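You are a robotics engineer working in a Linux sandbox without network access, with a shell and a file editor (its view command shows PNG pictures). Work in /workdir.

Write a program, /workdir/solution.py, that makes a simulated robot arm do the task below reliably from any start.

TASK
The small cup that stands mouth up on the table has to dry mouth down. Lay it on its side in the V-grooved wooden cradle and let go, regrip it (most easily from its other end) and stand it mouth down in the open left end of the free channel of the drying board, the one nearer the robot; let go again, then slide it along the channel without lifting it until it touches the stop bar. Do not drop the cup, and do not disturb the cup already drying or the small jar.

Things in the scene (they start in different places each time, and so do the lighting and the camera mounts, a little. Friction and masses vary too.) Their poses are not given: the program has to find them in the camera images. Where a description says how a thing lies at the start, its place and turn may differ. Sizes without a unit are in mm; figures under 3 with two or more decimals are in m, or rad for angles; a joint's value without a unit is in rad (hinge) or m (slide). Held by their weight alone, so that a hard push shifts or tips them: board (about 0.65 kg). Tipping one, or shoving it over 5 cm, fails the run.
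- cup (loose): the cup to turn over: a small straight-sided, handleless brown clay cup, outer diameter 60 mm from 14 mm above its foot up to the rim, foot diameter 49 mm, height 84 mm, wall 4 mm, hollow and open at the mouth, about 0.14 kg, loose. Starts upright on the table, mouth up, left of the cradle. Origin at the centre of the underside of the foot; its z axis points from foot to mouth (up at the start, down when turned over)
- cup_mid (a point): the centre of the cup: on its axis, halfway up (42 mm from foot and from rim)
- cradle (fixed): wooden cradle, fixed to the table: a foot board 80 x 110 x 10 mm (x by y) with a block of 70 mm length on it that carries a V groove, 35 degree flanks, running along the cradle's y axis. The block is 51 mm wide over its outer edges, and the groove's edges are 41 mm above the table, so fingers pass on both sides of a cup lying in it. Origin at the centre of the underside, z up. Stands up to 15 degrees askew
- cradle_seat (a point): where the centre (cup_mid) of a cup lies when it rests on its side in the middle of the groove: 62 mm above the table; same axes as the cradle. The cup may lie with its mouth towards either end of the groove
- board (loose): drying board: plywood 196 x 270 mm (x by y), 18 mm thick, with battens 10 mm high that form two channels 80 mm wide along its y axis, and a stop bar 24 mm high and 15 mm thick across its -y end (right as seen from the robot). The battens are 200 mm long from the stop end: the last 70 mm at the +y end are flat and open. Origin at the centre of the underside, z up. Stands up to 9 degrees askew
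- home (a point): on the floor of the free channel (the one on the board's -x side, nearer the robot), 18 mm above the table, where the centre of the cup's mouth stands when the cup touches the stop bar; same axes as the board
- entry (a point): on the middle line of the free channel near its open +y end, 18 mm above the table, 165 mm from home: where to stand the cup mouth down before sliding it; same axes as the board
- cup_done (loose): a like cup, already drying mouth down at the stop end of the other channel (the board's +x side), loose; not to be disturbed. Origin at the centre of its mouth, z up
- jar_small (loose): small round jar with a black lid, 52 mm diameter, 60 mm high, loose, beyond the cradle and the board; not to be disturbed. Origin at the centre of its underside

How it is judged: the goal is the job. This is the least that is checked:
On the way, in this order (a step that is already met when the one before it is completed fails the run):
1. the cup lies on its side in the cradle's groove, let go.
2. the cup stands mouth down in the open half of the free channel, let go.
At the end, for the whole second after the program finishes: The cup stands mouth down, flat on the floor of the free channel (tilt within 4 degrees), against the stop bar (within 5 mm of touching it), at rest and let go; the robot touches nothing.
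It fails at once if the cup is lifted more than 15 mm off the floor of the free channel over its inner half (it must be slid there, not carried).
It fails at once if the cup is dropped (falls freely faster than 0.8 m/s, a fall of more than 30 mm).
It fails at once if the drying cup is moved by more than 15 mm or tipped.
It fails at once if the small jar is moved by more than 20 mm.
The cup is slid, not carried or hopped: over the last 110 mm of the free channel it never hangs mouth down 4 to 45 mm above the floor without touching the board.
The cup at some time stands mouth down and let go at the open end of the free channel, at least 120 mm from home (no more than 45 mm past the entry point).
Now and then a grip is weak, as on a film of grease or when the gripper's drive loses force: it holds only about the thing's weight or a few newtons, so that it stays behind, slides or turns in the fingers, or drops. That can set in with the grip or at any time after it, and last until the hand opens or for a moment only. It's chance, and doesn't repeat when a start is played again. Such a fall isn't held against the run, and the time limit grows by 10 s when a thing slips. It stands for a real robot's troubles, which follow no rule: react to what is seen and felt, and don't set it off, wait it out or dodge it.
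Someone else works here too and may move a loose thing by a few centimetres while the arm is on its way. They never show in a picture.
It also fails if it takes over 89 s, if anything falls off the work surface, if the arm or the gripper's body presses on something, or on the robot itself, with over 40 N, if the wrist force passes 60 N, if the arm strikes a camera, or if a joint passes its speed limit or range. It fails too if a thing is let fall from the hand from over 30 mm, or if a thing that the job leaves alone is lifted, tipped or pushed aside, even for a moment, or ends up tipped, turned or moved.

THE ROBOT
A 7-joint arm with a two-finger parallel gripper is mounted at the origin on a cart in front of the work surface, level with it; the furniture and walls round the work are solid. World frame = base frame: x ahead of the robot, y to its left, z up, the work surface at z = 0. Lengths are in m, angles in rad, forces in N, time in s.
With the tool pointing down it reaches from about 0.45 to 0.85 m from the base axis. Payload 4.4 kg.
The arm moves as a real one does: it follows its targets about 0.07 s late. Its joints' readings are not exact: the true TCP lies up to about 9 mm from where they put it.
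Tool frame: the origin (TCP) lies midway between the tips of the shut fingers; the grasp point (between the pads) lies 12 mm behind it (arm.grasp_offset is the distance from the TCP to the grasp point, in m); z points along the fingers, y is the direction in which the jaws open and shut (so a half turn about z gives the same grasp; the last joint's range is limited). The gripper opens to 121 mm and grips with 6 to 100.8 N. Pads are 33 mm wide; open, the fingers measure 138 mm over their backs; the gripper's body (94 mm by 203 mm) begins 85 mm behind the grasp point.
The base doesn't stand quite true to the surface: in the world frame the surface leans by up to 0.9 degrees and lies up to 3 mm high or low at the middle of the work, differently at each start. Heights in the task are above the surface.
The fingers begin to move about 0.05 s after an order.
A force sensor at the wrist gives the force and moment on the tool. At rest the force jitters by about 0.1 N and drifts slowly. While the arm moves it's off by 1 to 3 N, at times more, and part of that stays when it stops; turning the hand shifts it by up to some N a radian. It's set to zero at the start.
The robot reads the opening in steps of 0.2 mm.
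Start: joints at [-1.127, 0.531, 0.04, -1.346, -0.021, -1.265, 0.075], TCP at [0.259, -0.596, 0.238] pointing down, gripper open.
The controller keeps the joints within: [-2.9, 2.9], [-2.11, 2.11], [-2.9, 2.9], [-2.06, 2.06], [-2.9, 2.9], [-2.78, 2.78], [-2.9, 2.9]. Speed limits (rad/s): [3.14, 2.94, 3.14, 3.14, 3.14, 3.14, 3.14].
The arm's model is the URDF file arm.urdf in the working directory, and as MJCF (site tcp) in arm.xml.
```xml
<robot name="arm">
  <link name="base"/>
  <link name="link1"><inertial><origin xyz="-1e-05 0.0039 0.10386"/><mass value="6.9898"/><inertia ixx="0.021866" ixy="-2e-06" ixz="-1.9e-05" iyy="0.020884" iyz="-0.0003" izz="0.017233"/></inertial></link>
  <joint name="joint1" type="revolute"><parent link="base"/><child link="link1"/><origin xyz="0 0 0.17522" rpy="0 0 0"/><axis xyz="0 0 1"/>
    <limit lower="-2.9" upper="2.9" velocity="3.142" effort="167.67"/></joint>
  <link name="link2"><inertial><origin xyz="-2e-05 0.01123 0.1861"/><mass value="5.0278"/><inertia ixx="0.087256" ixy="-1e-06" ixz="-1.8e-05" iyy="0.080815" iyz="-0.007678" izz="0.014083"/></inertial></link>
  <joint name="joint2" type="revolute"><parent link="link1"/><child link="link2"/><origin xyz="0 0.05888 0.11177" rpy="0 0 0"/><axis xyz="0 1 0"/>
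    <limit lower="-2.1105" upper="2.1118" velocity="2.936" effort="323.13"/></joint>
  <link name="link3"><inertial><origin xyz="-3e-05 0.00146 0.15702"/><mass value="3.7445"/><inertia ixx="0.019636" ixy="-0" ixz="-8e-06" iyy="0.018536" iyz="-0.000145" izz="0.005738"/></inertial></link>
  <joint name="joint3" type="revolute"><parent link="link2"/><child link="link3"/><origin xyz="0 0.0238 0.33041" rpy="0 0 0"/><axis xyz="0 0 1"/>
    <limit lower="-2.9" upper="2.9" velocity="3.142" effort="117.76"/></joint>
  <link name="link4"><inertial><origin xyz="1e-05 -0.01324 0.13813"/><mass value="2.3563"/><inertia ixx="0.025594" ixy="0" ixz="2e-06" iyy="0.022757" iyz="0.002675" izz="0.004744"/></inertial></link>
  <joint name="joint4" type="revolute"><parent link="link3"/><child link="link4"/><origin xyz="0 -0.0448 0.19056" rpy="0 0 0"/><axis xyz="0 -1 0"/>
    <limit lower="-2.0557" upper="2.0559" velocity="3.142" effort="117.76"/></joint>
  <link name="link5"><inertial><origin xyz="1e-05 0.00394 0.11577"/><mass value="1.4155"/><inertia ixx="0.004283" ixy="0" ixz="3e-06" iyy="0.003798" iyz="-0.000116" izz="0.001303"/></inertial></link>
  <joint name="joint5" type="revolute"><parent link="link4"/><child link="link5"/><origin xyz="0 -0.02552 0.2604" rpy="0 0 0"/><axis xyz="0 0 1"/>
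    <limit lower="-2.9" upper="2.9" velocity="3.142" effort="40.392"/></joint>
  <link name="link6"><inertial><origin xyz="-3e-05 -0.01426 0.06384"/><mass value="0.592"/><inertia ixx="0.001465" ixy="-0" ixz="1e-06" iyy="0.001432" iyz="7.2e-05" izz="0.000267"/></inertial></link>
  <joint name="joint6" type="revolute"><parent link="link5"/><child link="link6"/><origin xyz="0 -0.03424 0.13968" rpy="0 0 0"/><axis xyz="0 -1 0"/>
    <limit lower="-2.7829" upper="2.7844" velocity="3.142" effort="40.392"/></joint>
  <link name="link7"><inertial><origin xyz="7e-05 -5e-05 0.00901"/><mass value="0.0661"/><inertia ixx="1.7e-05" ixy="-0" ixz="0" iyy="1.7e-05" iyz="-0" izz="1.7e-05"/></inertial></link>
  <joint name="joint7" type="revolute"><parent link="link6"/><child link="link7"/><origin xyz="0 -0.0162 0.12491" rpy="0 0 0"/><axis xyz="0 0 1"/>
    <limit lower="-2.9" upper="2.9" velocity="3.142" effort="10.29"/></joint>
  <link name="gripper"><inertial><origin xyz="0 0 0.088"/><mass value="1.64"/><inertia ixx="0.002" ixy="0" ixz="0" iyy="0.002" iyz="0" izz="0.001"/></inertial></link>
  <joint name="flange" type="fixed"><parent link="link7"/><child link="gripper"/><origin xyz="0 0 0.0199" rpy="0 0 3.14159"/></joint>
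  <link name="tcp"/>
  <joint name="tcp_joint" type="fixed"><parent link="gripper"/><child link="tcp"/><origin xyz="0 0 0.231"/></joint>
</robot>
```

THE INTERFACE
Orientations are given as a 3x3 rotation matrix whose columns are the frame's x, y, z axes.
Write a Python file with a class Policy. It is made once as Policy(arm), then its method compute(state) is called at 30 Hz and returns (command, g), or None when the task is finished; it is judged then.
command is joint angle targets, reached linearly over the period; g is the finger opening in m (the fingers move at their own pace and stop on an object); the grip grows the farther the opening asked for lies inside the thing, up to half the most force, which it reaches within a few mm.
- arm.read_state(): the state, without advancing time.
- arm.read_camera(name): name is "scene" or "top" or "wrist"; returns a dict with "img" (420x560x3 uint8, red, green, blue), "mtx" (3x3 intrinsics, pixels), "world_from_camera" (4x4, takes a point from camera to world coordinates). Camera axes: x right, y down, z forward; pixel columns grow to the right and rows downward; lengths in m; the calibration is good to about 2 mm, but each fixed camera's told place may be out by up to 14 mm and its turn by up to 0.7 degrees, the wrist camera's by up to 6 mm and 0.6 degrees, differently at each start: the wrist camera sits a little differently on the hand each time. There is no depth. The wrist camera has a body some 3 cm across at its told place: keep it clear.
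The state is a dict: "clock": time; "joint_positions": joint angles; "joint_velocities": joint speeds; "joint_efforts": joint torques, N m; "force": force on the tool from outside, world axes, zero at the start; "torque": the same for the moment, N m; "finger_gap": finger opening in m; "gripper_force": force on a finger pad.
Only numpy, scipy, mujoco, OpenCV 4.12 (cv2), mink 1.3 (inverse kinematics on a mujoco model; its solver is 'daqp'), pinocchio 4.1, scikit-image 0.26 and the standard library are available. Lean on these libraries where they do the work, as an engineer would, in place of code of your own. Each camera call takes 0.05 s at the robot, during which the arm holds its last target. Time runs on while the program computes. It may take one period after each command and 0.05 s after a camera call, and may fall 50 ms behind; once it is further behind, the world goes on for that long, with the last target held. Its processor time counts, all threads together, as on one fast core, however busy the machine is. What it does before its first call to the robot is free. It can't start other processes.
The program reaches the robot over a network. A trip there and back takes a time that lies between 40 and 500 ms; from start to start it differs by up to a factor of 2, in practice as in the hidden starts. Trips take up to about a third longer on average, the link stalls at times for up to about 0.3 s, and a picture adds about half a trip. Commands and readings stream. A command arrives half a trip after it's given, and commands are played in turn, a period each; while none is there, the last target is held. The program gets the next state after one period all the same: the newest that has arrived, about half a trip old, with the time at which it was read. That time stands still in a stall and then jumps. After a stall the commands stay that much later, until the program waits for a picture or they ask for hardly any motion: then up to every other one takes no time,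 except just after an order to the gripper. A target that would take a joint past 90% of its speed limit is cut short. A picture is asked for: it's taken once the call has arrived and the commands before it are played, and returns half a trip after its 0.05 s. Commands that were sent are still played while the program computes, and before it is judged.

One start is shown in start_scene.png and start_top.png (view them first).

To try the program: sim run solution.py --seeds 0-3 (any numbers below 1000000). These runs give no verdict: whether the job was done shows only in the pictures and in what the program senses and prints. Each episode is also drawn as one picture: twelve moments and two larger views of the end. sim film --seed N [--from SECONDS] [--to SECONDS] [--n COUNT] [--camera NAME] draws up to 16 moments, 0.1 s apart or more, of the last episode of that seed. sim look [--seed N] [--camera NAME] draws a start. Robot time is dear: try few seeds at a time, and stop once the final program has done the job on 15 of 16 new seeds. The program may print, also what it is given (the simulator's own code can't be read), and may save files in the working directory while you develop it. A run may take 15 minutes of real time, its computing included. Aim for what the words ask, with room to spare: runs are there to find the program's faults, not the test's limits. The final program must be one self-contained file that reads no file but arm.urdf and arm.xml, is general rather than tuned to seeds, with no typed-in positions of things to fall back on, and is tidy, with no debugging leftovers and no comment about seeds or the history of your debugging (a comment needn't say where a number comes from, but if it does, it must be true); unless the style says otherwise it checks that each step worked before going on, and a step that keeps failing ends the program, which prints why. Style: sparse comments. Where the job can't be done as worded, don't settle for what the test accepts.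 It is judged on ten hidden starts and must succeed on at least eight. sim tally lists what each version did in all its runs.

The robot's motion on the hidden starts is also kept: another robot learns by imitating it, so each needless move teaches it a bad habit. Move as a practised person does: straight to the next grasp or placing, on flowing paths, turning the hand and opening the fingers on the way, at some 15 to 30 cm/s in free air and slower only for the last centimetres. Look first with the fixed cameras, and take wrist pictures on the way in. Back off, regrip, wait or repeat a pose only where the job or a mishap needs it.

```bash
cd /workdir; ls -la; cat arm.xml; sim --help; nproc
```

View /workdir/start_scene.png

View /workdir/start_top.png

```text
total 776
drwxr-xr-x  3 agent agent   4096 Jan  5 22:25 .
drwxr-xr-x 23 root  root    4096 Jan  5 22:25 ..
-rw-r--r--  1 agent agent   3484 Jan  1  1970 arm.urdf
-rw-r--r--  1 agent agent   2417 Jan  1  1970 arm.xml
drwxr-xr-x  2 agent agent   4096 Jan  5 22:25 pics
-rw-r--r--  1 agent agent 429815 Jan  1  1970 start_scene.png
-rw-r--r--  1 agent agent 340695 Jan  1  1970 start_top.png
<mujoco model="arm">
  <compiler angle="radian" eulerseq="XYZ"/>
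  <worldbody>
    <body name="link1" pos="0 0 0.17522" euler="0 0 0">
      <joint name="joint1" axis="0 0 1" range="-2.9 2.9" armature="4.79"/>
      <inertial pos="-1e-05 0.0039 0.10386" mass="6.9898" fullinertia="0.021866 0.020884 0.017233 -2e-06 -1.9e-05 -0.0003"/>
      <body name="link2" pos="0 0.05888 0.11177" euler="0 0 0">
        <joint name="joint2" axis="0 1 0" range="-2.1105 2.1118" armature="12.2"/>
        <inertial pos="-2e-05 0.01123 0.1861" mass="5.0278" fullinertia="0.087256 0.080815 0.014083 -1e-06 -1.8e-05 -0.007678"/>
        <body name="link3" pos="0 0.0238 0.33041" euler="0 0 0">
          <joint name="joint3" axis="0 0 1" range="-2.9 2.9" armature="2.65"/>
          <inertial pos="-3e-05 0.00146 0.15702" mass="3.7445" fullinertia="0.019636 0.018536 0.005738 -0 -8e-06 -0.000145"/>
          <body name="link4" pos="0 -0.0448 0.19056" euler="0 0 0">
            <joint name="joint4" axis="0 -1 0" range="-2.0557 2.0559" armature="1.63"/>
            <inertial pos="1e-05 -0.01324 0.13813" mass="2.3563" fullinertia="0.025594 0.022757 0.004744 0 2e-06 0.002675"/>
            <body name="link5" pos="0 -0.02552 0.2604" euler="0 0 0">
              <joint name="joint5" axis="0 0 1" range="-2.9 2.9" armature="0.284"/>
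              <inertial pos="1e-05 0.00394 0.11577" mass="1.4155" fullinertia="0.004283 0.003798 0.001303 0 3e-06 -0.000116"/>
              <body name="link6" pos="0 -0.03424 0.13968" euler="0 0 0">
                <joint name="joint6" axis="0 -1 0" range="-2.7829 2.7844" armature="0.27"/>
                <inertial pos="-3e-05 -0.01426 0.06384" mass="0.592" fullinertia="0.001465 0.001432 0.000267 -0 1e-06 7.2e-05"/>
                <body name="link7" pos="0 -0.0162 0.12491" euler="0 0 0">
                  <joint name="joint7" axis="0 0 1" range="-2.9 2.9" armature="0.0303"/>
                  <inertial pos="7e-05 -5e-05 0.00901" mass="0.0661" fullinertia="1.7e-05 1.7e-05 1.7e-05 -0 0 -0"/>
                  <body name="gripper" pos="0 0 0.0199" euler="0 0 3.14159">
                    <inertial pos="0 0 0.088" mass="1.64" diaginertia="0.002 0.002 0.001"/>
                    <site name="tcp" pos="0 0 0.231"/>
                  </body>
                </body>
              </body>
            </body>
          </body>
        </body>
      </body>
    </body>
  </worldbody>
</mujoco>usage: sim [-h] {run,look,film,tally} ...

positional arguments:
  {run,look,film,tally}

options:
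  -h, --help            show this help message and exit
4
```

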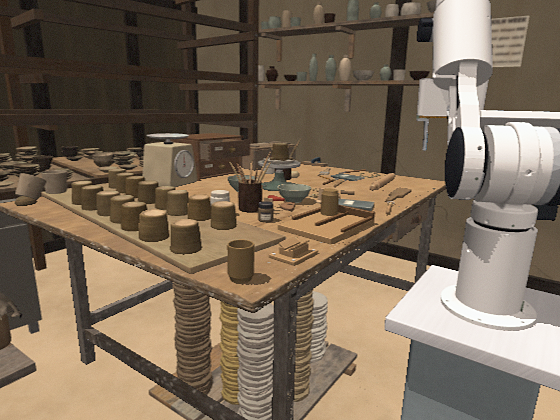

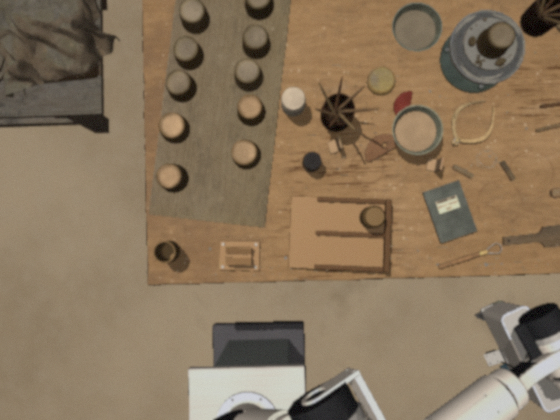

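```bash
cd /workdir; for c in run look film tally; do sim $c --help; done; cat arm.urdf | head -5; python -c "import matplotlib; print(matplotlib.__version__)"; python -V; pip list 2>/dev/null
```

```text
usage: sim run [-h] [--seeds SEEDS] [--film] program

positional arguments:
  program

options:
  -h, --help     show this help message and exit
  --seeds SEEDS
  --film
usage: sim look [-h] [--seed SEED] [--camera CAMERA]

options:
  -h, --help       show this help message and exit
  --seed SEED
  --camera CAMERA
usage: sim film [-h] [--seed SEED] [--from START] [--to STOP] [--n N]
                [--camera CAMERA]

options:
  -h, --help       show this help message and exit
  --seed SEED
  --from START
  --to STOP
  --n N
  --camera CAMERA
usage: sim tally [-h] [program]

positional arguments:
  program

options:
  -h, --help  show this help message and exit
<robot name="arm">
  <link name="base"/>
  <link name="link1"><inertial><origin xyz="-1e-05 0.0039 0.10386"/><mass value="6.9898"/><inertia ixx="0.021866" ixy="-2e-06" ixz="-1.9e-05" iyy="0.020884" iyz="-0.0003" izz="0.017233"/></inertial></link>
  <joint name="joint1" type="revolute"><parent link="base"/><child link="link1"/><origin xyz="0 0 0.17522" rpy="0 0 0"/><axis xyz="0 0 1"/>
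    <limit lower="-2.9" upper="2.9" velocity="3.142" effort="167.67"/></joint>
Python 3.13.15
Traceback (most recent call last):
  File "<string>", line 1, in <module>
    import matplotlib; print(matplotlib.__version__)
    ^^^^^^^^^^^^^^^^^
ModuleNotFoundError: No module named 'matplotlib'
```

```bash
cd /workdir; mkdir -p dev data; cat > dev/grab.py <<'E'
import numpy as np, pickle, time, os
class Policy:
    def __init__(s, arm): s.arm=arm
    def compute(s, st):
        d={'st':st}
        for n in ('top','scene','wrist'):
            d[n]=s.arm.read_camera(n); print(n, s.arm.read_state()['clock'])
        k=len([f for f in os.listdir('/workdir/data') if f.startswith('start')])
        fn='/workdir/data/start_%d.pkl'%(abs(hash(float(d['top']['world_from_camera'][0,3])))%100000)
        pickle.dump(d,open(fn,'wb'))
        print(fn)
        np.set_printoptions(precision=4,suppress=True)
        for n in ('top','scene','wrist'): print(n,d[n]['mtx'].ravel(),'\n',d[n]['world_from_camera'][:3], list(d[n]))
        print(st, s.arm.grasp_offset, [a for a in dir(s.arm) if a[0]!='_'])
        return None
E
time sim run dev/grab.py --seeds 0-1; ls pics data
```

```text
seed 0: ran (1.69 s)
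  peaks (forces smoothed over 0.04 s; joint_speed as a share of its limit): {'wrist_N': 0.03, 'joint_speed': 0.0}
  printed:
    top 0.1
    scene 0.2333
    wrist 0.3667
    /workdir/data/start_88672.pkl
    top [574.97     0.     276.7403   0.     574.97   207.0896   0.       0.
       1.    ] 
     [[-0.003  -0.9988  0.0482  0.5355]
     [-1.      0.0034  0.0076 -0.1039]
     [-0.0077 -0.0482 -0.9988  1.5963]] ['img', 'mtx', 'world_from_camera']
    scene [398.2983   0.     282.0659   0.     398.2983 212.6025   0.       0.
       1.    ] 
     [[-0.8246 -0.1318  0.5502 -0.085 ]
     [-0.565   0.2425 -0.7887  0.8061]
     [-0.0295 -0.9612 -0.2744  0.3874]] ['img', 'mtx', 'world_from_camera']
    wrist [311.9543   0.     275.678    0.     311.9543 208.4737   0.       0.
       1.    ] 
     [[-0.9167 -0.3866 -0.1012  0.2816]
     [-0.3996  0.8866  0.2328 -0.6783]
     [-0.0003  0.2539 -0.9672  0.4489]] ['img', 'mtx', 'world_from_camera']
    {'clock': 0.0, 'joint_positions': array([-1.1267,  0.5312,  0.0404, -1.3458, -0.0213, -1.265 ,  0.0754]), 'joint_velocities': array([-0.0014, -0.0007, -0.001 ,  0.0003,  0.0006,  0.0024,  0.0002]), 'joint_efforts': array([ -0.2223, -49.8703,  -2.2412,  18.1479,  -1.0693,  -0.0392,
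             0.02  ]), 'force': array([0., 0., 0.]), 'torque': array([-0.0029, -0.0019, -0.0044]), 'gripper_force': 0.0, 'finger_gap': 0.121} 0.0115 ['Unreachable', 'grasp_offset', 'read_camera', 'read_state']
seed 1: ran (1.7 s)
  peaks (forces smoothed over 0.04 s; joint_speed as a share of its limit): {'wrist_N': 0.03, 'joint_speed': 0.0}
  printed:
    top 0.1
    scene 0.2333
    wrist 0.375
    /workdir/data/start_86176.pkl
    top [574.97     0.     276.7403   0.     574.97   207.0896   0.       0.
       1.    ] 
     [[-0.019  -0.9997  0.0155  0.5446]
     [-0.9998  0.019  -0.0007 -0.097 ]
     [ 0.0004 -0.0155 -0.9999  1.5833]] ['img', 'mtx', 'world_from_camera']
    scene [398.2983   0.     282.0659   0.     398.2983 212.6025   0.       0.
       1.    ] 
     [[-0.8035 -0.1663  0.5716 -0.0608]
     [-0.5953  0.2196 -0.7729  0.8304]
     [ 0.003  -0.9613 -0.2754  0.3792]] ['img', 'mtx', 'world_from_camera']
    wrist [311.9543   0.     275.678    0.     311.9543 208.4737   0.       0.
       1.    ] 
     [[-0.9167 -0.3864 -0.1018  0.2815]
     [-0.3996  0.8863  0.234  -0.6783]
     [-0.0002  0.2552 -0.9669  0.4481]] ['img', 'mtx', 'world_from_camera']
    {'clock': 0.0, 'joint_positions': array([-1.1267,  0.5319,  0.0404, -1.3465, -0.0213, -1.265 ,  0.0754]), 'joint_velocities': array([-0.0012,  0.0001,  0.0014,  0.0014,  0.0007,  0.0008,  0.0005]), 'joint_efforts': array([  0.4989, -46.4866,  -1.9576,  16.6823,  -0.9868,  -0.0473,
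             0.02  ]), 'force': array([0., 0., 0.]), 'torque': array([ 0.0044, -0.01  ,  0.003 ]), 'gripper_force': 0.0, 'finger_gap': 0.121} 0.0115 ['Unreachable', 'grasp_offset', 'read_camera', 'read_state']
2 run
data:
start_86176.pkl
start_88672.pkl

pics:

real	0m4.856s
user	0m0.027s
sys	0m0.000s
```

```bash
cd /workdir; sim run dev/grab.py --seeds 2-23 > dev/grab.log; grep -E "^seed|pkl|wrist 0" dev/grab.log | paste - - - ; python - <<'E'
import re,os
L=open('dev/grab.log').read()
for s,f in re.findall(r'seed (\d+):.*?(/workdir/data/\S+)',L,re.S): os.rename(f,f'data/s{s}.pkl')
os.rename('data/start_88672.pkl','data/s0.pkl');os.rename('data/start_86176.pkl','data/s1.pkl')
import pickle,cv2,numpy as np
T=[];S=[]
for s in range(12):
    d=pickle.load(open(f'data/s{s}.pkl','rb'))
    T.append(cv2.resize(d['top']['img'][130:310,110:440],None,fx=2,fy=2,interpolation=cv2.INTER_CUBIC))
    S.append(cv2.resize(d['scene']['img'][170:310,180:400],None,fx=3,fy=3,interpolation=cv2.INTER_CUBIC))
for n,A in (('t',T),('s',S)):
    cv2.imwrite(f'dev/{n}.png',np.vstack([np.hstack(A[i:i+3]) for i in range(0,12,3)])[...,::-1])
cv2.imwrite('dev/w.png',d['wrist']['img'][...,::-1])
E
```

View /workdir/dev/t.png

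View /workdir/dev/s.png

View /workdir/dev/w.png

```text
seed 2: ran (1.78 s)	    wrist 0.4583	    /workdir/data/start_61152.pkl
seed 3: ran (1.75 s)	    wrist 0.425	    /workdir/data/start_49440.pkl
seed 4: ran (1.67 s)	    wrist 0.35	    /workdir/data/start_73120.pkl
seed 5: ran (1.95 s)	    wrist 0.6083	    /workdir/data/start_23872.pkl
seed 6: ran (1.76 s)	    wrist 0.425	    /workdir/data/start_99584.pkl
seed 7: ran (1.77 s)	    wrist 0.4333	    /workdir/data/start_41248.pkl
seed 8: ran (1.76 s)	    wrist 0.4333	    /workdir/data/start_98432.pkl
seed 9: ran (1.72 s)	    wrist 0.3917	    /workdir/data/start_2720.pkl
seed 10: ran (1.83 s)	    wrist 0.4833	    /workdir/data/start_33664.pkl
seed 11: ran (1.85 s)	    wrist 0.5083	    /workdir/data/start_28352.pkl
seed 12: ran (1.7 s)	    wrist 0.375	    /workdir/data/start_60224.pkl
seed 13: ran (1.71 s)	    wrist 0.3833	    /workdir/data/start_30304.pkl
seed 14: ran (1.78 s)	    wrist 0.45	    /workdir/data/start_51264.pkl
seed 15: ran (1.72 s)	    wrist 0.3917	    /workdir/data/start_93184.pkl
seed 16: ran (1.75 s)	    wrist 0.425	    /workdir/data/start_55328.pkl
seed 17: ran (1.78 s)	    wrist 0.45	    /workdir/data/start_82368.pkl
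seed 18: ran (1.82 s)	    wrist 0.4833	    /workdir/data/start_20192.pkl
seed 19: ran (1.85 s)	    wrist 0.525	    /workdir/data/start_51584.pkl
seed 20: ran (1.81 s)	    wrist 0.475	    /workdir/data/start_30944.pkl
seed 21: ran (1.84 s)	    wrist 0.5	    /workdir/data/start_16992.pkl
seed 22: ran (1.84 s)	    wrist 0.5083	    /workdir/data/start_14720.pkl
seed 23: ran (1.84 s)	    wrist 0.4917	    /workdir/data/start_1760.pkl
```

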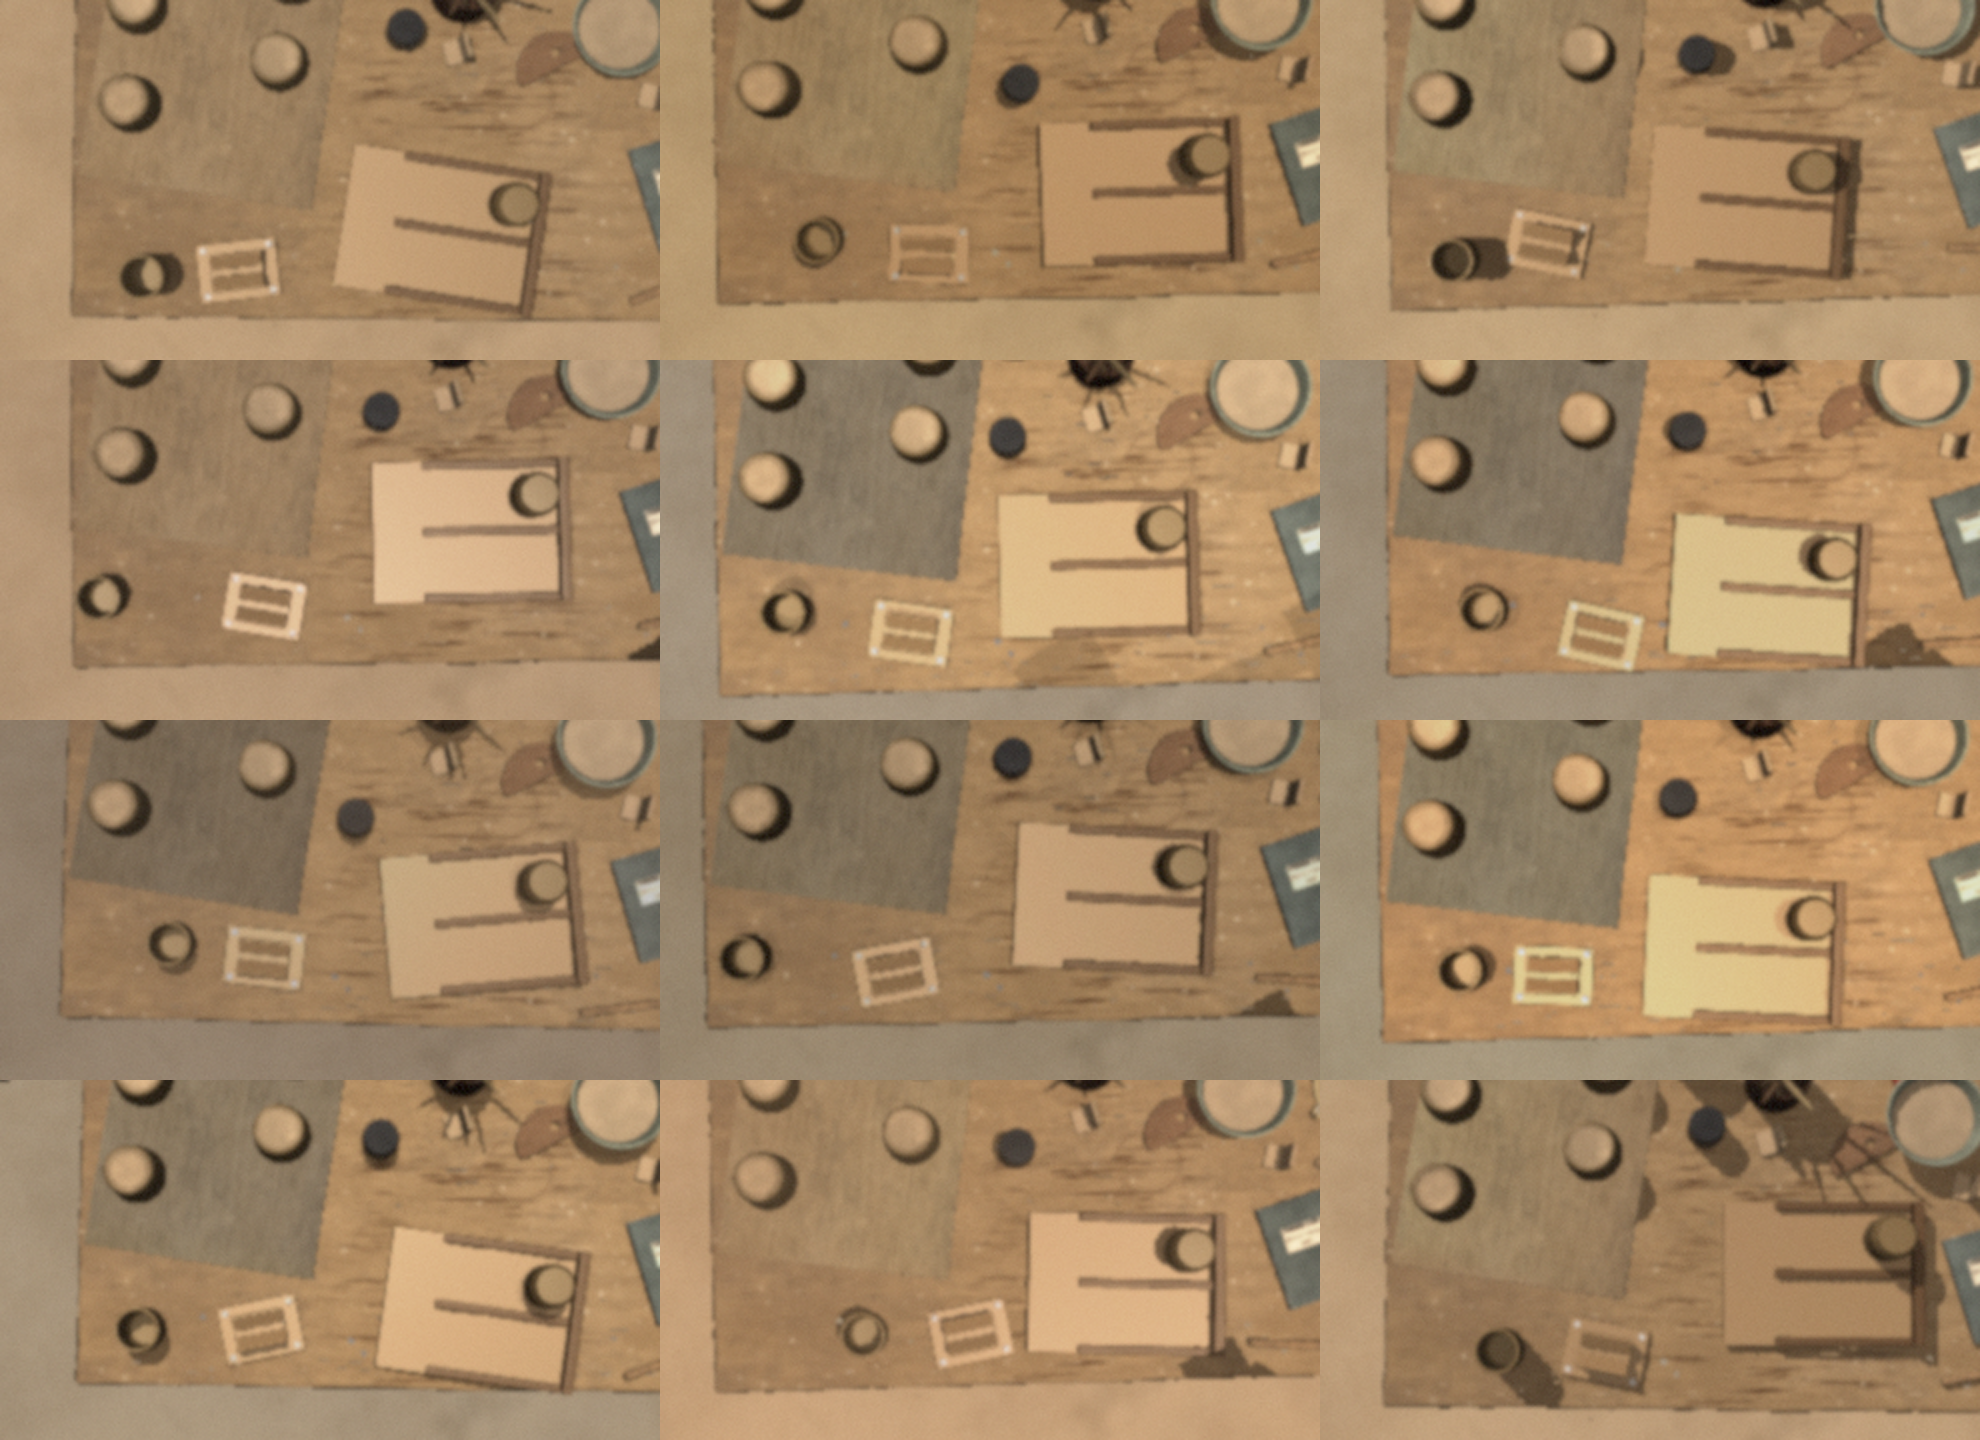

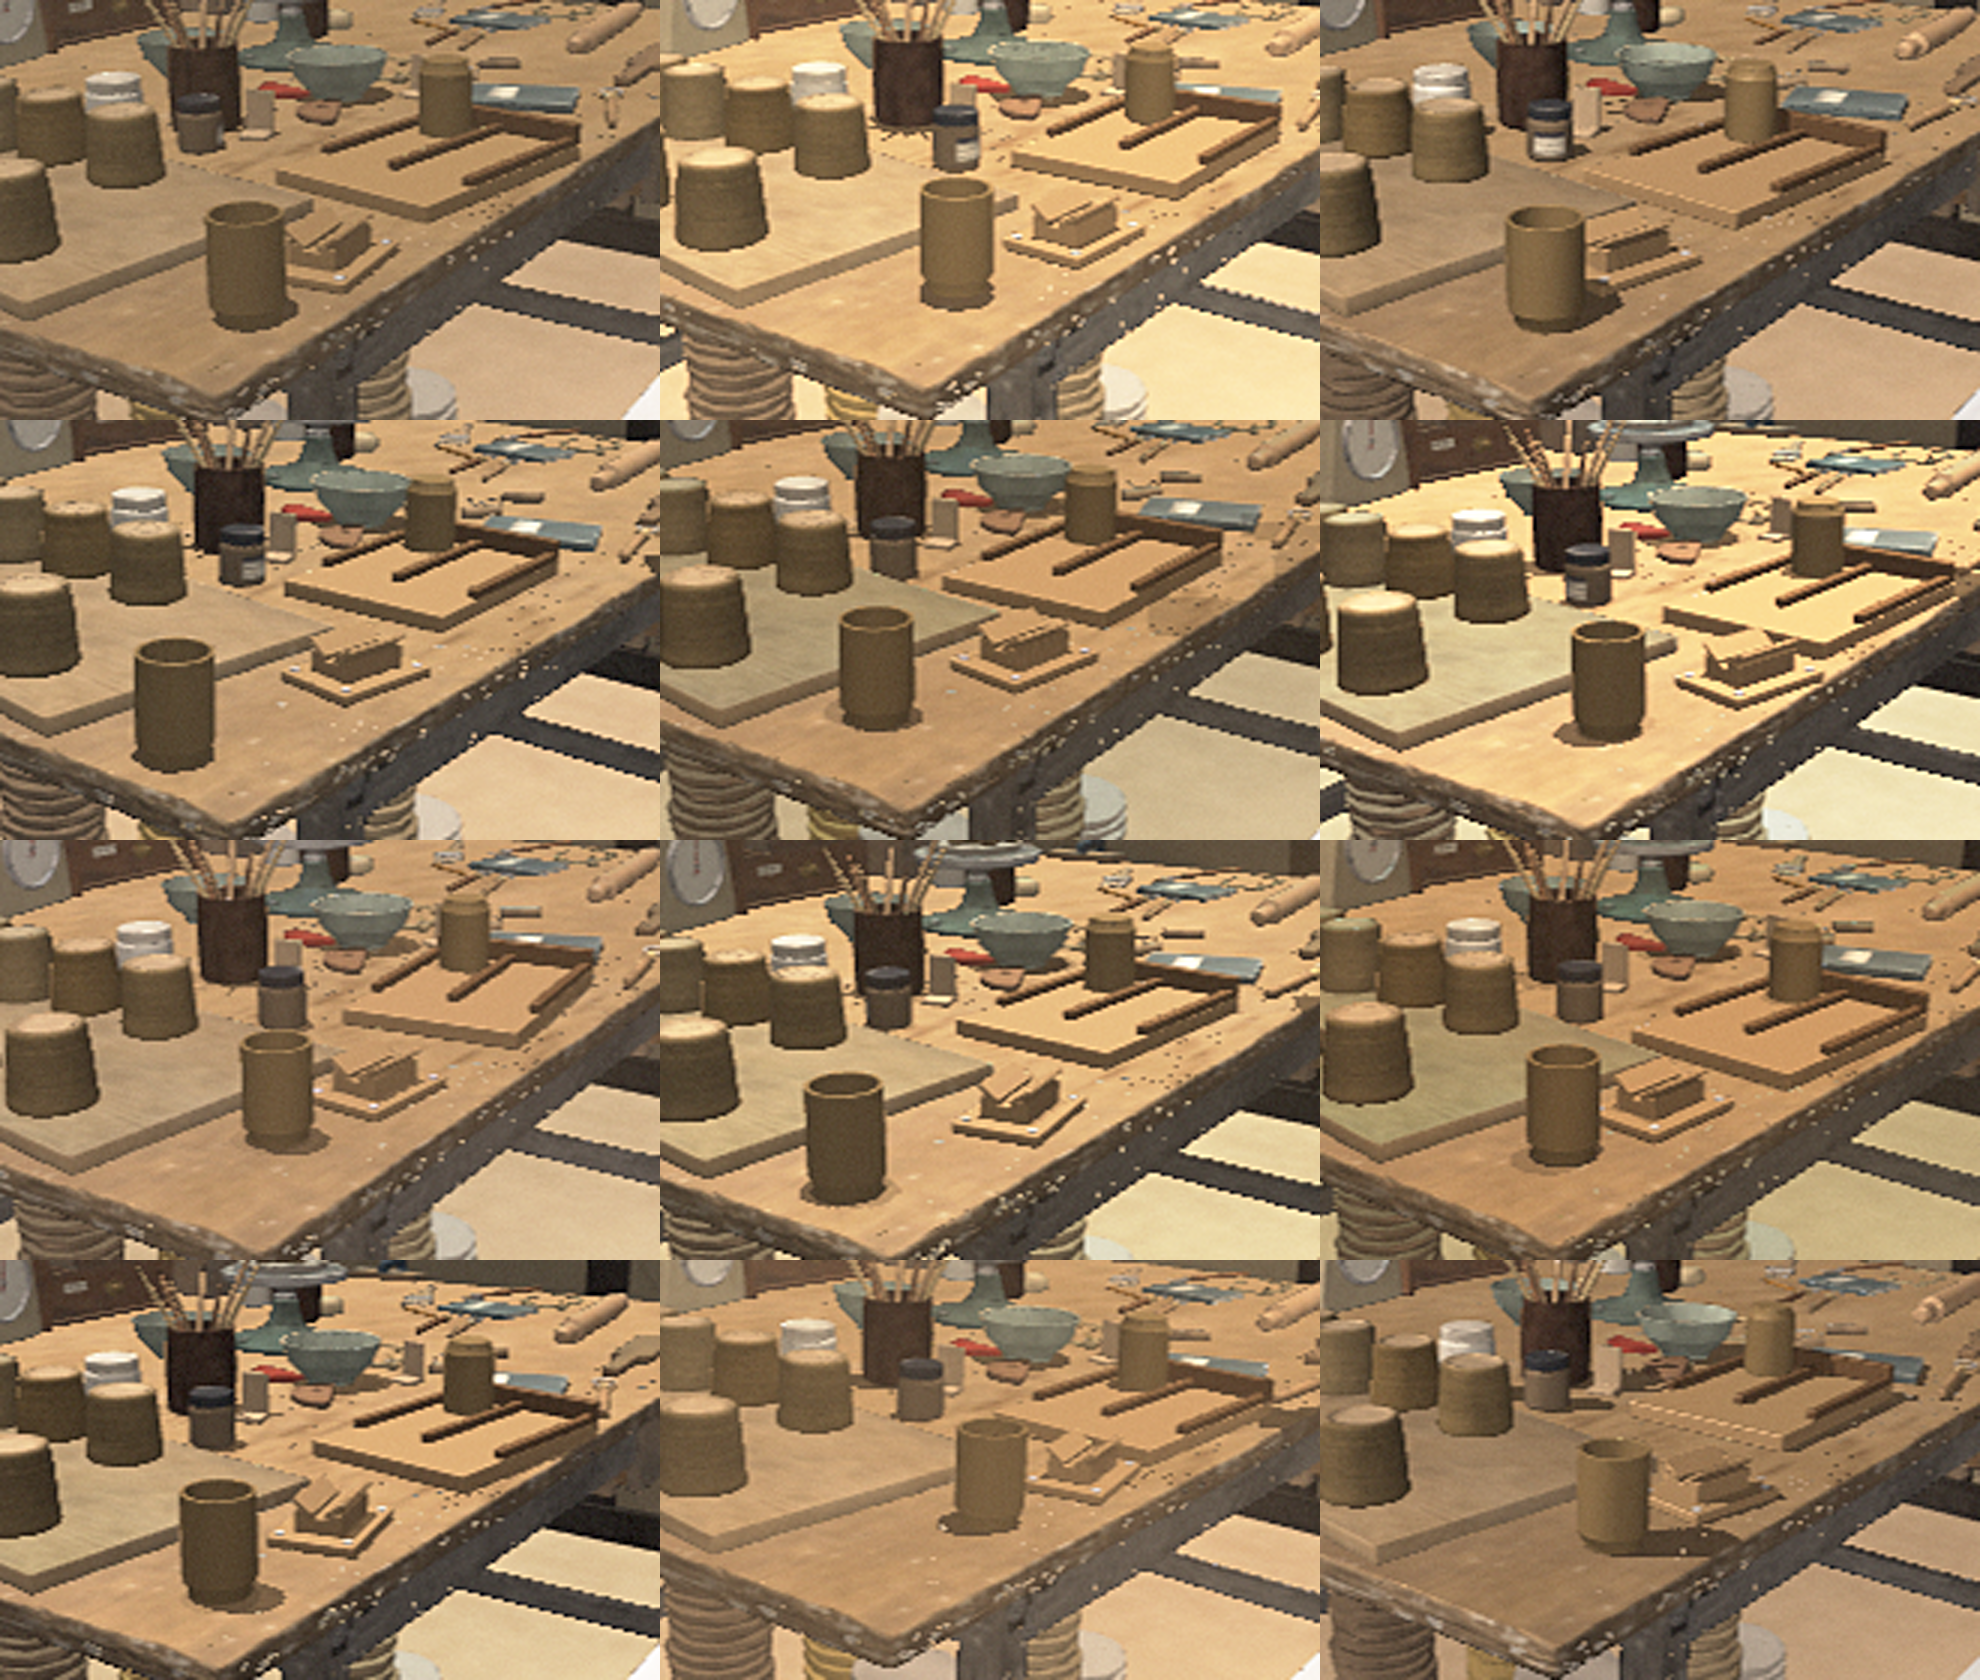

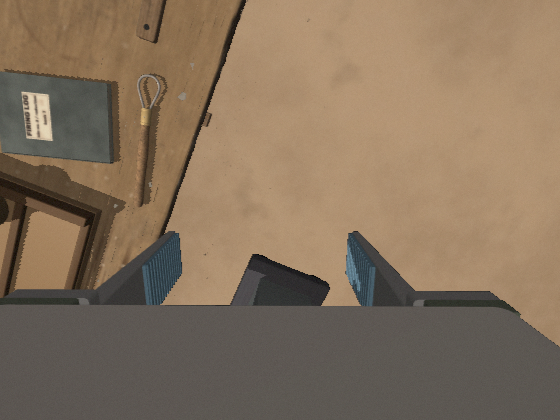

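```bash
cd /workdir; cat > dev/a.py <<'E'
import pickle,cv2,numpy as np,mujoco
np.set_printoptions(precision=4,suppress=True,linewidth=150)
m=mujoco.MjModel.from_xml_path('arm.xml');D=mujoco.MjData(m)
W=[]
for s in range(12):
    d=pickle.load(open(f'data/s{s}.pkl','rb'))
    D.qpos[:]=d['st']['joint_positions'];mujoco.mj_kinematics(m,D)
    T=np.eye(4);T[:3,:3]=D.site_xmat[0].reshape(3,3);T[:3,3]=D.site_xpos[0]
    X=np.linalg.inv(T)@d['wrist']['world_from_camera']
    if s==0: print(T,X)
    print(X[:3,3],cv2.Rodrigues(X[:3,:3])[0].ravel(),d['wrist']['mtx'].ravel()[[0,2,5]])
    if s<6: W.append(cv2.resize(d['wrist']['img'][205:330,70:460],None,fx=2.5,fy=2.5,interpolation=cv2.INTER_CUBIC))
cv2.imwrite('dev/w.png',np.vstack([np.hstack(W[i:i+2]) for i in range(0,6,2)])[...,::-1])
d=pickle.load(open(f'data/s4.pkl','rb'));I=d['wrist']['img']
cv2.imwrite('dev/w2.png',cv2.resize(np.hstack([I[210:320,90:210],I[210:320,330:450]]),None,fx=8,fy=8,interpolation=cv2.INTER_NEAREST)[...,::-1])
E
python dev/a.py
```

View /workdir/dev/w.png

View /workdir/dev/w2.png

```text
[[ 0.3985 -0.9172  0.0001  0.2591]
 [-0.9172 -0.3985  0.0001 -0.5961]
 [-0.     -0.0002 -1.      0.2385]
 [ 0.      0.      0.      1.    ]] [[ 0.0012 -0.9672 -0.2538  0.0843]
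 [ 1.      0.0012  0.0002  0.0121]
 [ 0.0001 -0.2538  0.9672 -0.2104]
 [ 0.      0.      0.      1.    ]]
[ 0.0843  0.0121 -0.2104] [-0.2015 -0.2014  1.5602] [311.9543 275.678  208.4737]
[ 0.0843  0.0121 -0.2104] [-0.2015 -0.2014  1.5602] [311.9543 275.678  208.4737]
[ 0.0843  0.0121 -0.2104] [-0.2015 -0.2014  1.5602] [311.9543 275.678  208.4737]
[ 0.0843  0.0121 -0.2104] [-0.2015 -0.2014  1.5602] [311.9543 275.678  208.4737]
[ 0.0843  0.0121 -0.2104] [-0.2015 -0.2014  1.5602] [311.9543 275.678  208.4737]
[ 0.0844  0.0121 -0.2104] [-0.2015 -0.2014  1.5602] [311.9543 275.678  208.4737]
[ 0.0843  0.0121 -0.2104] [-0.2015 -0.2014  1.5602] [311.9543 275.678  208.4737]
[ 0.0843  0.0121 -0.2104] [-0.2015 -0.2014  1.5602] [311.9543 275.678  208.4737]
[ 0.0843  0.0121 -0.2104] [-0.2015 -0.2014  1.5602] [311.9543 275.678  208.4737]
[ 0.0843  0.0121 -0.2104] [-0.2015 -0.2014  1.5602] [311.9543 275.678  208.4737]
[ 0.0843  0.0121 -0.2104] [-0.2015 -0.2014  1.5602] [311.9543 275.678  208.4737]
[ 0.0844  0.0121 -0.2104] [-0.2015 -0.2014  1.5602] [311.9543 275.678  208.4737]
```

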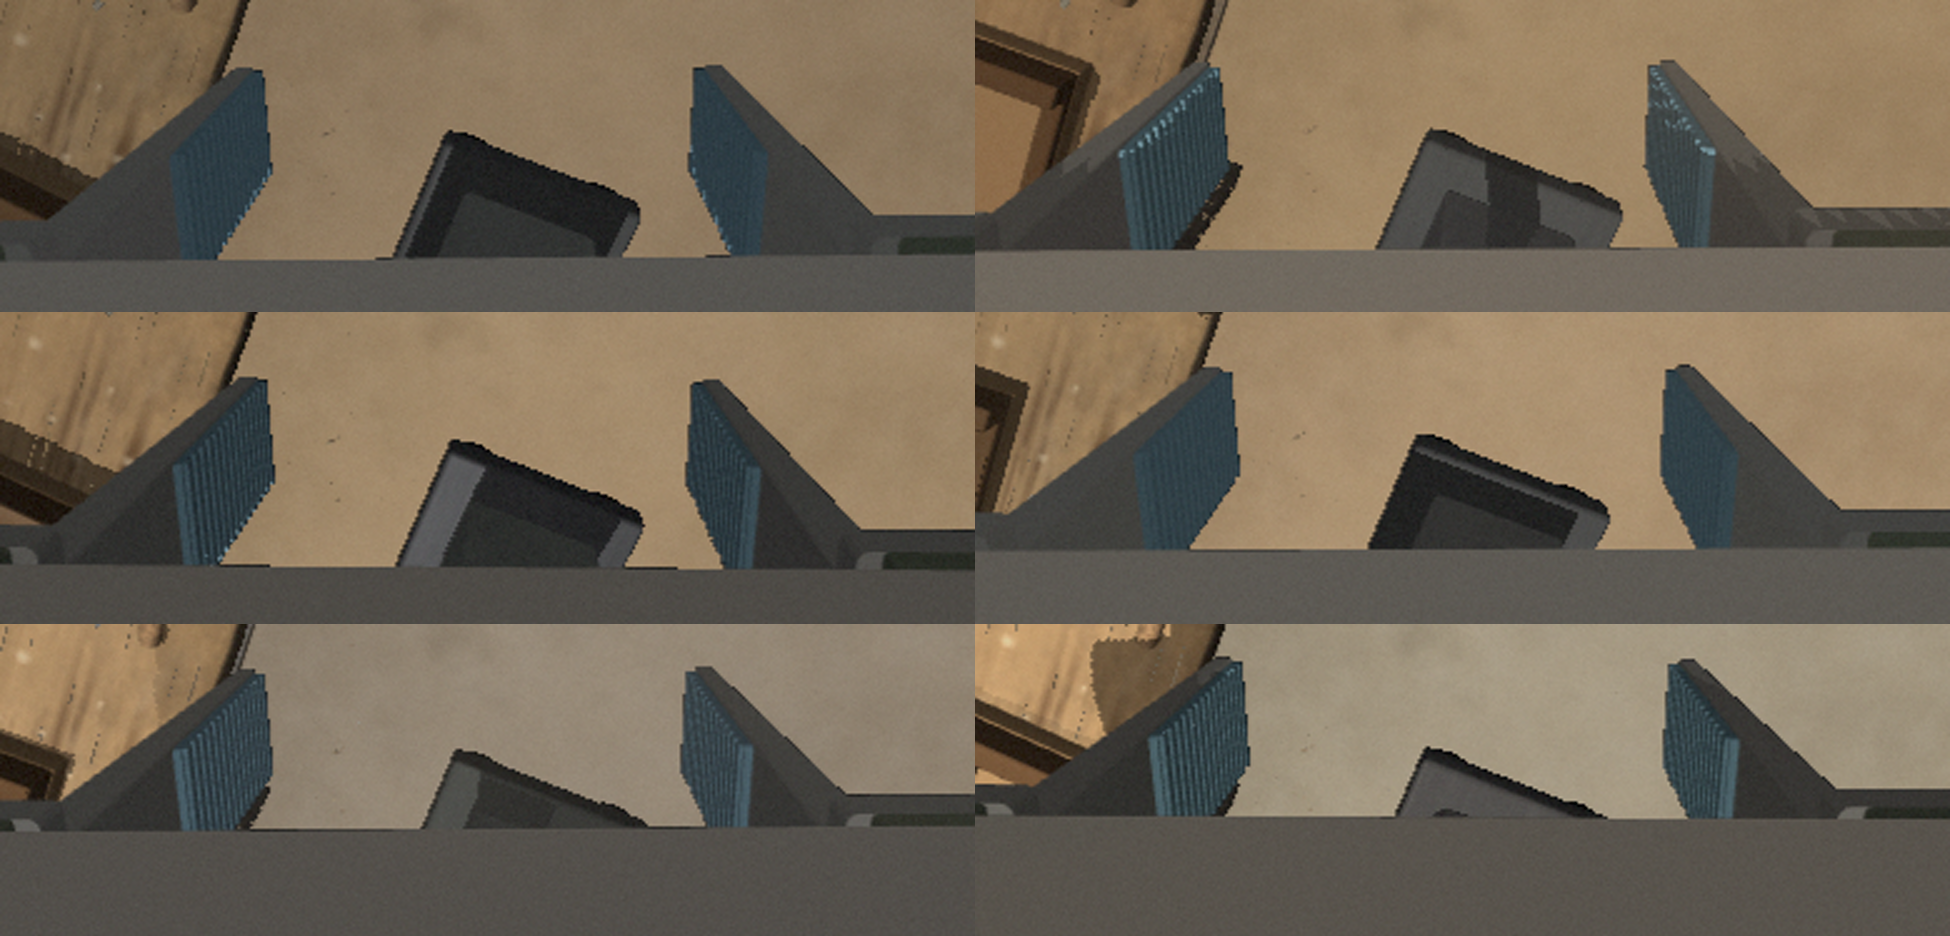

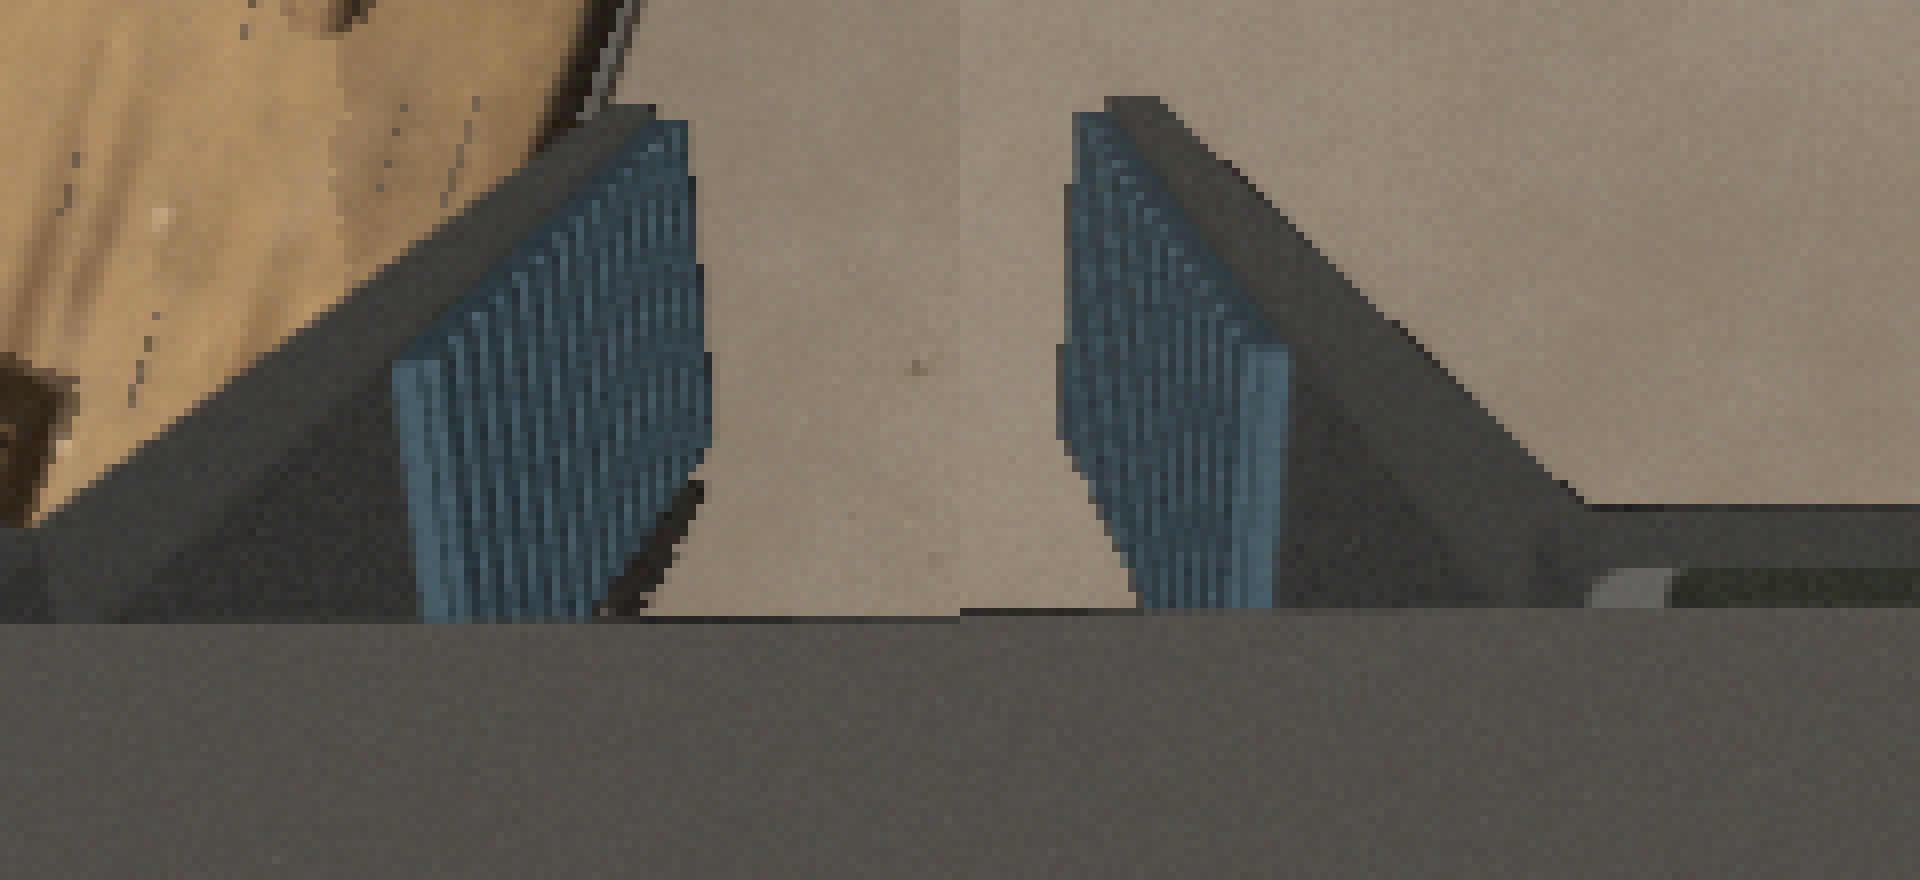

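```bash
cd /workdir; cat > dev/b.py <<'E'
import pickle,cv2,numpy as np,mujoco
from scipy.optimize import least_squares
from scipy.spatial import ConvexHull
from scipy.spatial.transform import Rotation as Ro
from skimage.measure import find_contours
np.set_printoptions(precision=2,suppress=True,linewidth=150)
X=np.eye(4);X[:3,3]=[ 0.0843,0.0121,-0.2104];X[:3,:3]=Ro.from_rotvec([-0.2015,-0.2014,1.5602]).as_matrix()
C=[]
for s in range(24):
    d=pickle.load(open(f'data/s{s}.pkl','rb'));I=d['wrist']['img'].astype(np.float32);K=d['wrist']['mtx']
    b=(I[...,2]-I[...,0])/(I[...,2]+I[...,0]+10)
    m=cv2.morphologyEx((b>0.07).astype(np.uint8),cv2.MORPH_OPEN,np.ones((3,3),np.uint8))
    cs=[]
    for a,e in((110,220),(320,410)):
        c=max(find_contours(m[205:325,a:e],.5),key=len)[:,::-1]+[a,205]
        c=c[c[:,1]<c[:,1].max()-4][::3];cs.append(c)
    C.append(cs)
def res(g,p,cs):
    w,t,z0,z1,h=g*1e-3;R=X[:3,:3]@Ro.from_rotvec(np.radians(p[3:])).as_matrix();o=X[:3,3]+p[:3]*1e-3;r=[]
    for sg,c in zip((-1,1),cs):
        P=np.array([[x,sg*(h+y),z] for x in(-w,w) for y in (0,t) for z in(z0,z1)])
        u=(P-o)@R@K.T;u=u[:,:2]/u[:,2:];E=ConvexHull(u).equations
        r.append((c@E[:,:2].T+E[:,2]).max(1))
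    return np.r_[r[0],r[1],p[:3]/3,p[3:]/.35]
import scipy.sparse as sp
for fixh in (1,0):
  def f(v):
    g=v[:5].copy()
    if fixh:g[4]=60.5
    return np.concatenate([res(g,v[5+6*i:11+6*i],c) for i,c in enumerate(C)])
  v=np.r_[16.5,3,-40,0,60.5,np.zeros(144)]
  S=sp.hstack([np.ones((len(f(v)),5)),sp.block_diag([np.ones((len(c[0])+len(c[1])+6,6)) for c in C])])
  r=least_squares(f,v,loss='soft_l1',f_scale=1,jac_sparsity=S,max_nfev=150)
  print(r.x[:5],np.std(r.fun));P=r.x[5:].reshape(-1,6);print(P.mean(0),P.std(0))
  if fixh: print(P)
E
python dev/b.py
```

```text
[ 15.6    2.36 -58.97  -2.87  60.5 ] 1.57714547820762
[-0.25  0.33 -0.13  0.09 -0.24  0.25] [2.21 2.48 3.09 0.13 0.34 0.93]
[[ 1.9  -2.44  0.79  0.12  0.1   0.4 ]
 [ 1.07  5.29 -0.8  -0.01 -0.29  1.03]
 [ 3.01 -0.55 -1.58  0.13 -0.4  -0.11]
 [-1.37 -0.68  1.61  0.12 -0.02  0.15]
 [-1.96  0.19 -5.19  0.05 -0.25  0.35]
 [-4.79 -1.75 -2.96 -0.09 -0.19 -0.21]
 [-0.93 -2.04  3.8   0.15 -0.11  0.29]
 [-0.98  2.11  0.5   0.18 -0.37  0.38]
 [ 0.5   2.14  0.34  0.11 -0.38 -0.26]
 [ 0.62  0.39  1.79  0.35 -1.09  0.08]
 [ 2.34  3.12 -3.73  0.09  0.03  0.24]
 [ 3.6  -1.03 -2.67  0.07 -0.57 -0.08]
 [-3.29 -0.39  3.04  0.18  0.07  0.03]
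 [-0.54 -2.65  1.83 -0.1  -0.42 -0.06]
 [-0.32  0.44 -2.17  0.12 -0.12  2.04]
 [-1.44  4.23  3.02  0.16  0.17  0.1 ]
 [-0.28  6.88 -0.83 -0.17 -0.91  3.57]
 [-4.31  0.91  2.98  0.03 -0.31 -0.25]
 [ 2.18 -1.32  2.97  0.14 -0.13 -0.1 ]
 [ 2.37 -3.36 -9.06 -0.04  0.63 -1.9 ]
 [-1.65 -0.74  1.2   0.3  -0.03  0.25]
 [-2.92  0.41  0.94  0.02 -0.51  0.03]
 [ 1.17 -0.7  -2.54 -0.06 -0.27  0.26]
 [ 0.04 -0.47  3.55  0.29 -0.35 -0.13]]
[ 15.63   2.36 -58.76  -2.57  60.6 ] 1.577197866424388
[-0.11  0.35 -0.19  0.09 -0.24  0.25] [2.21 2.48 3.09 0.13 0.34 0.93]
```

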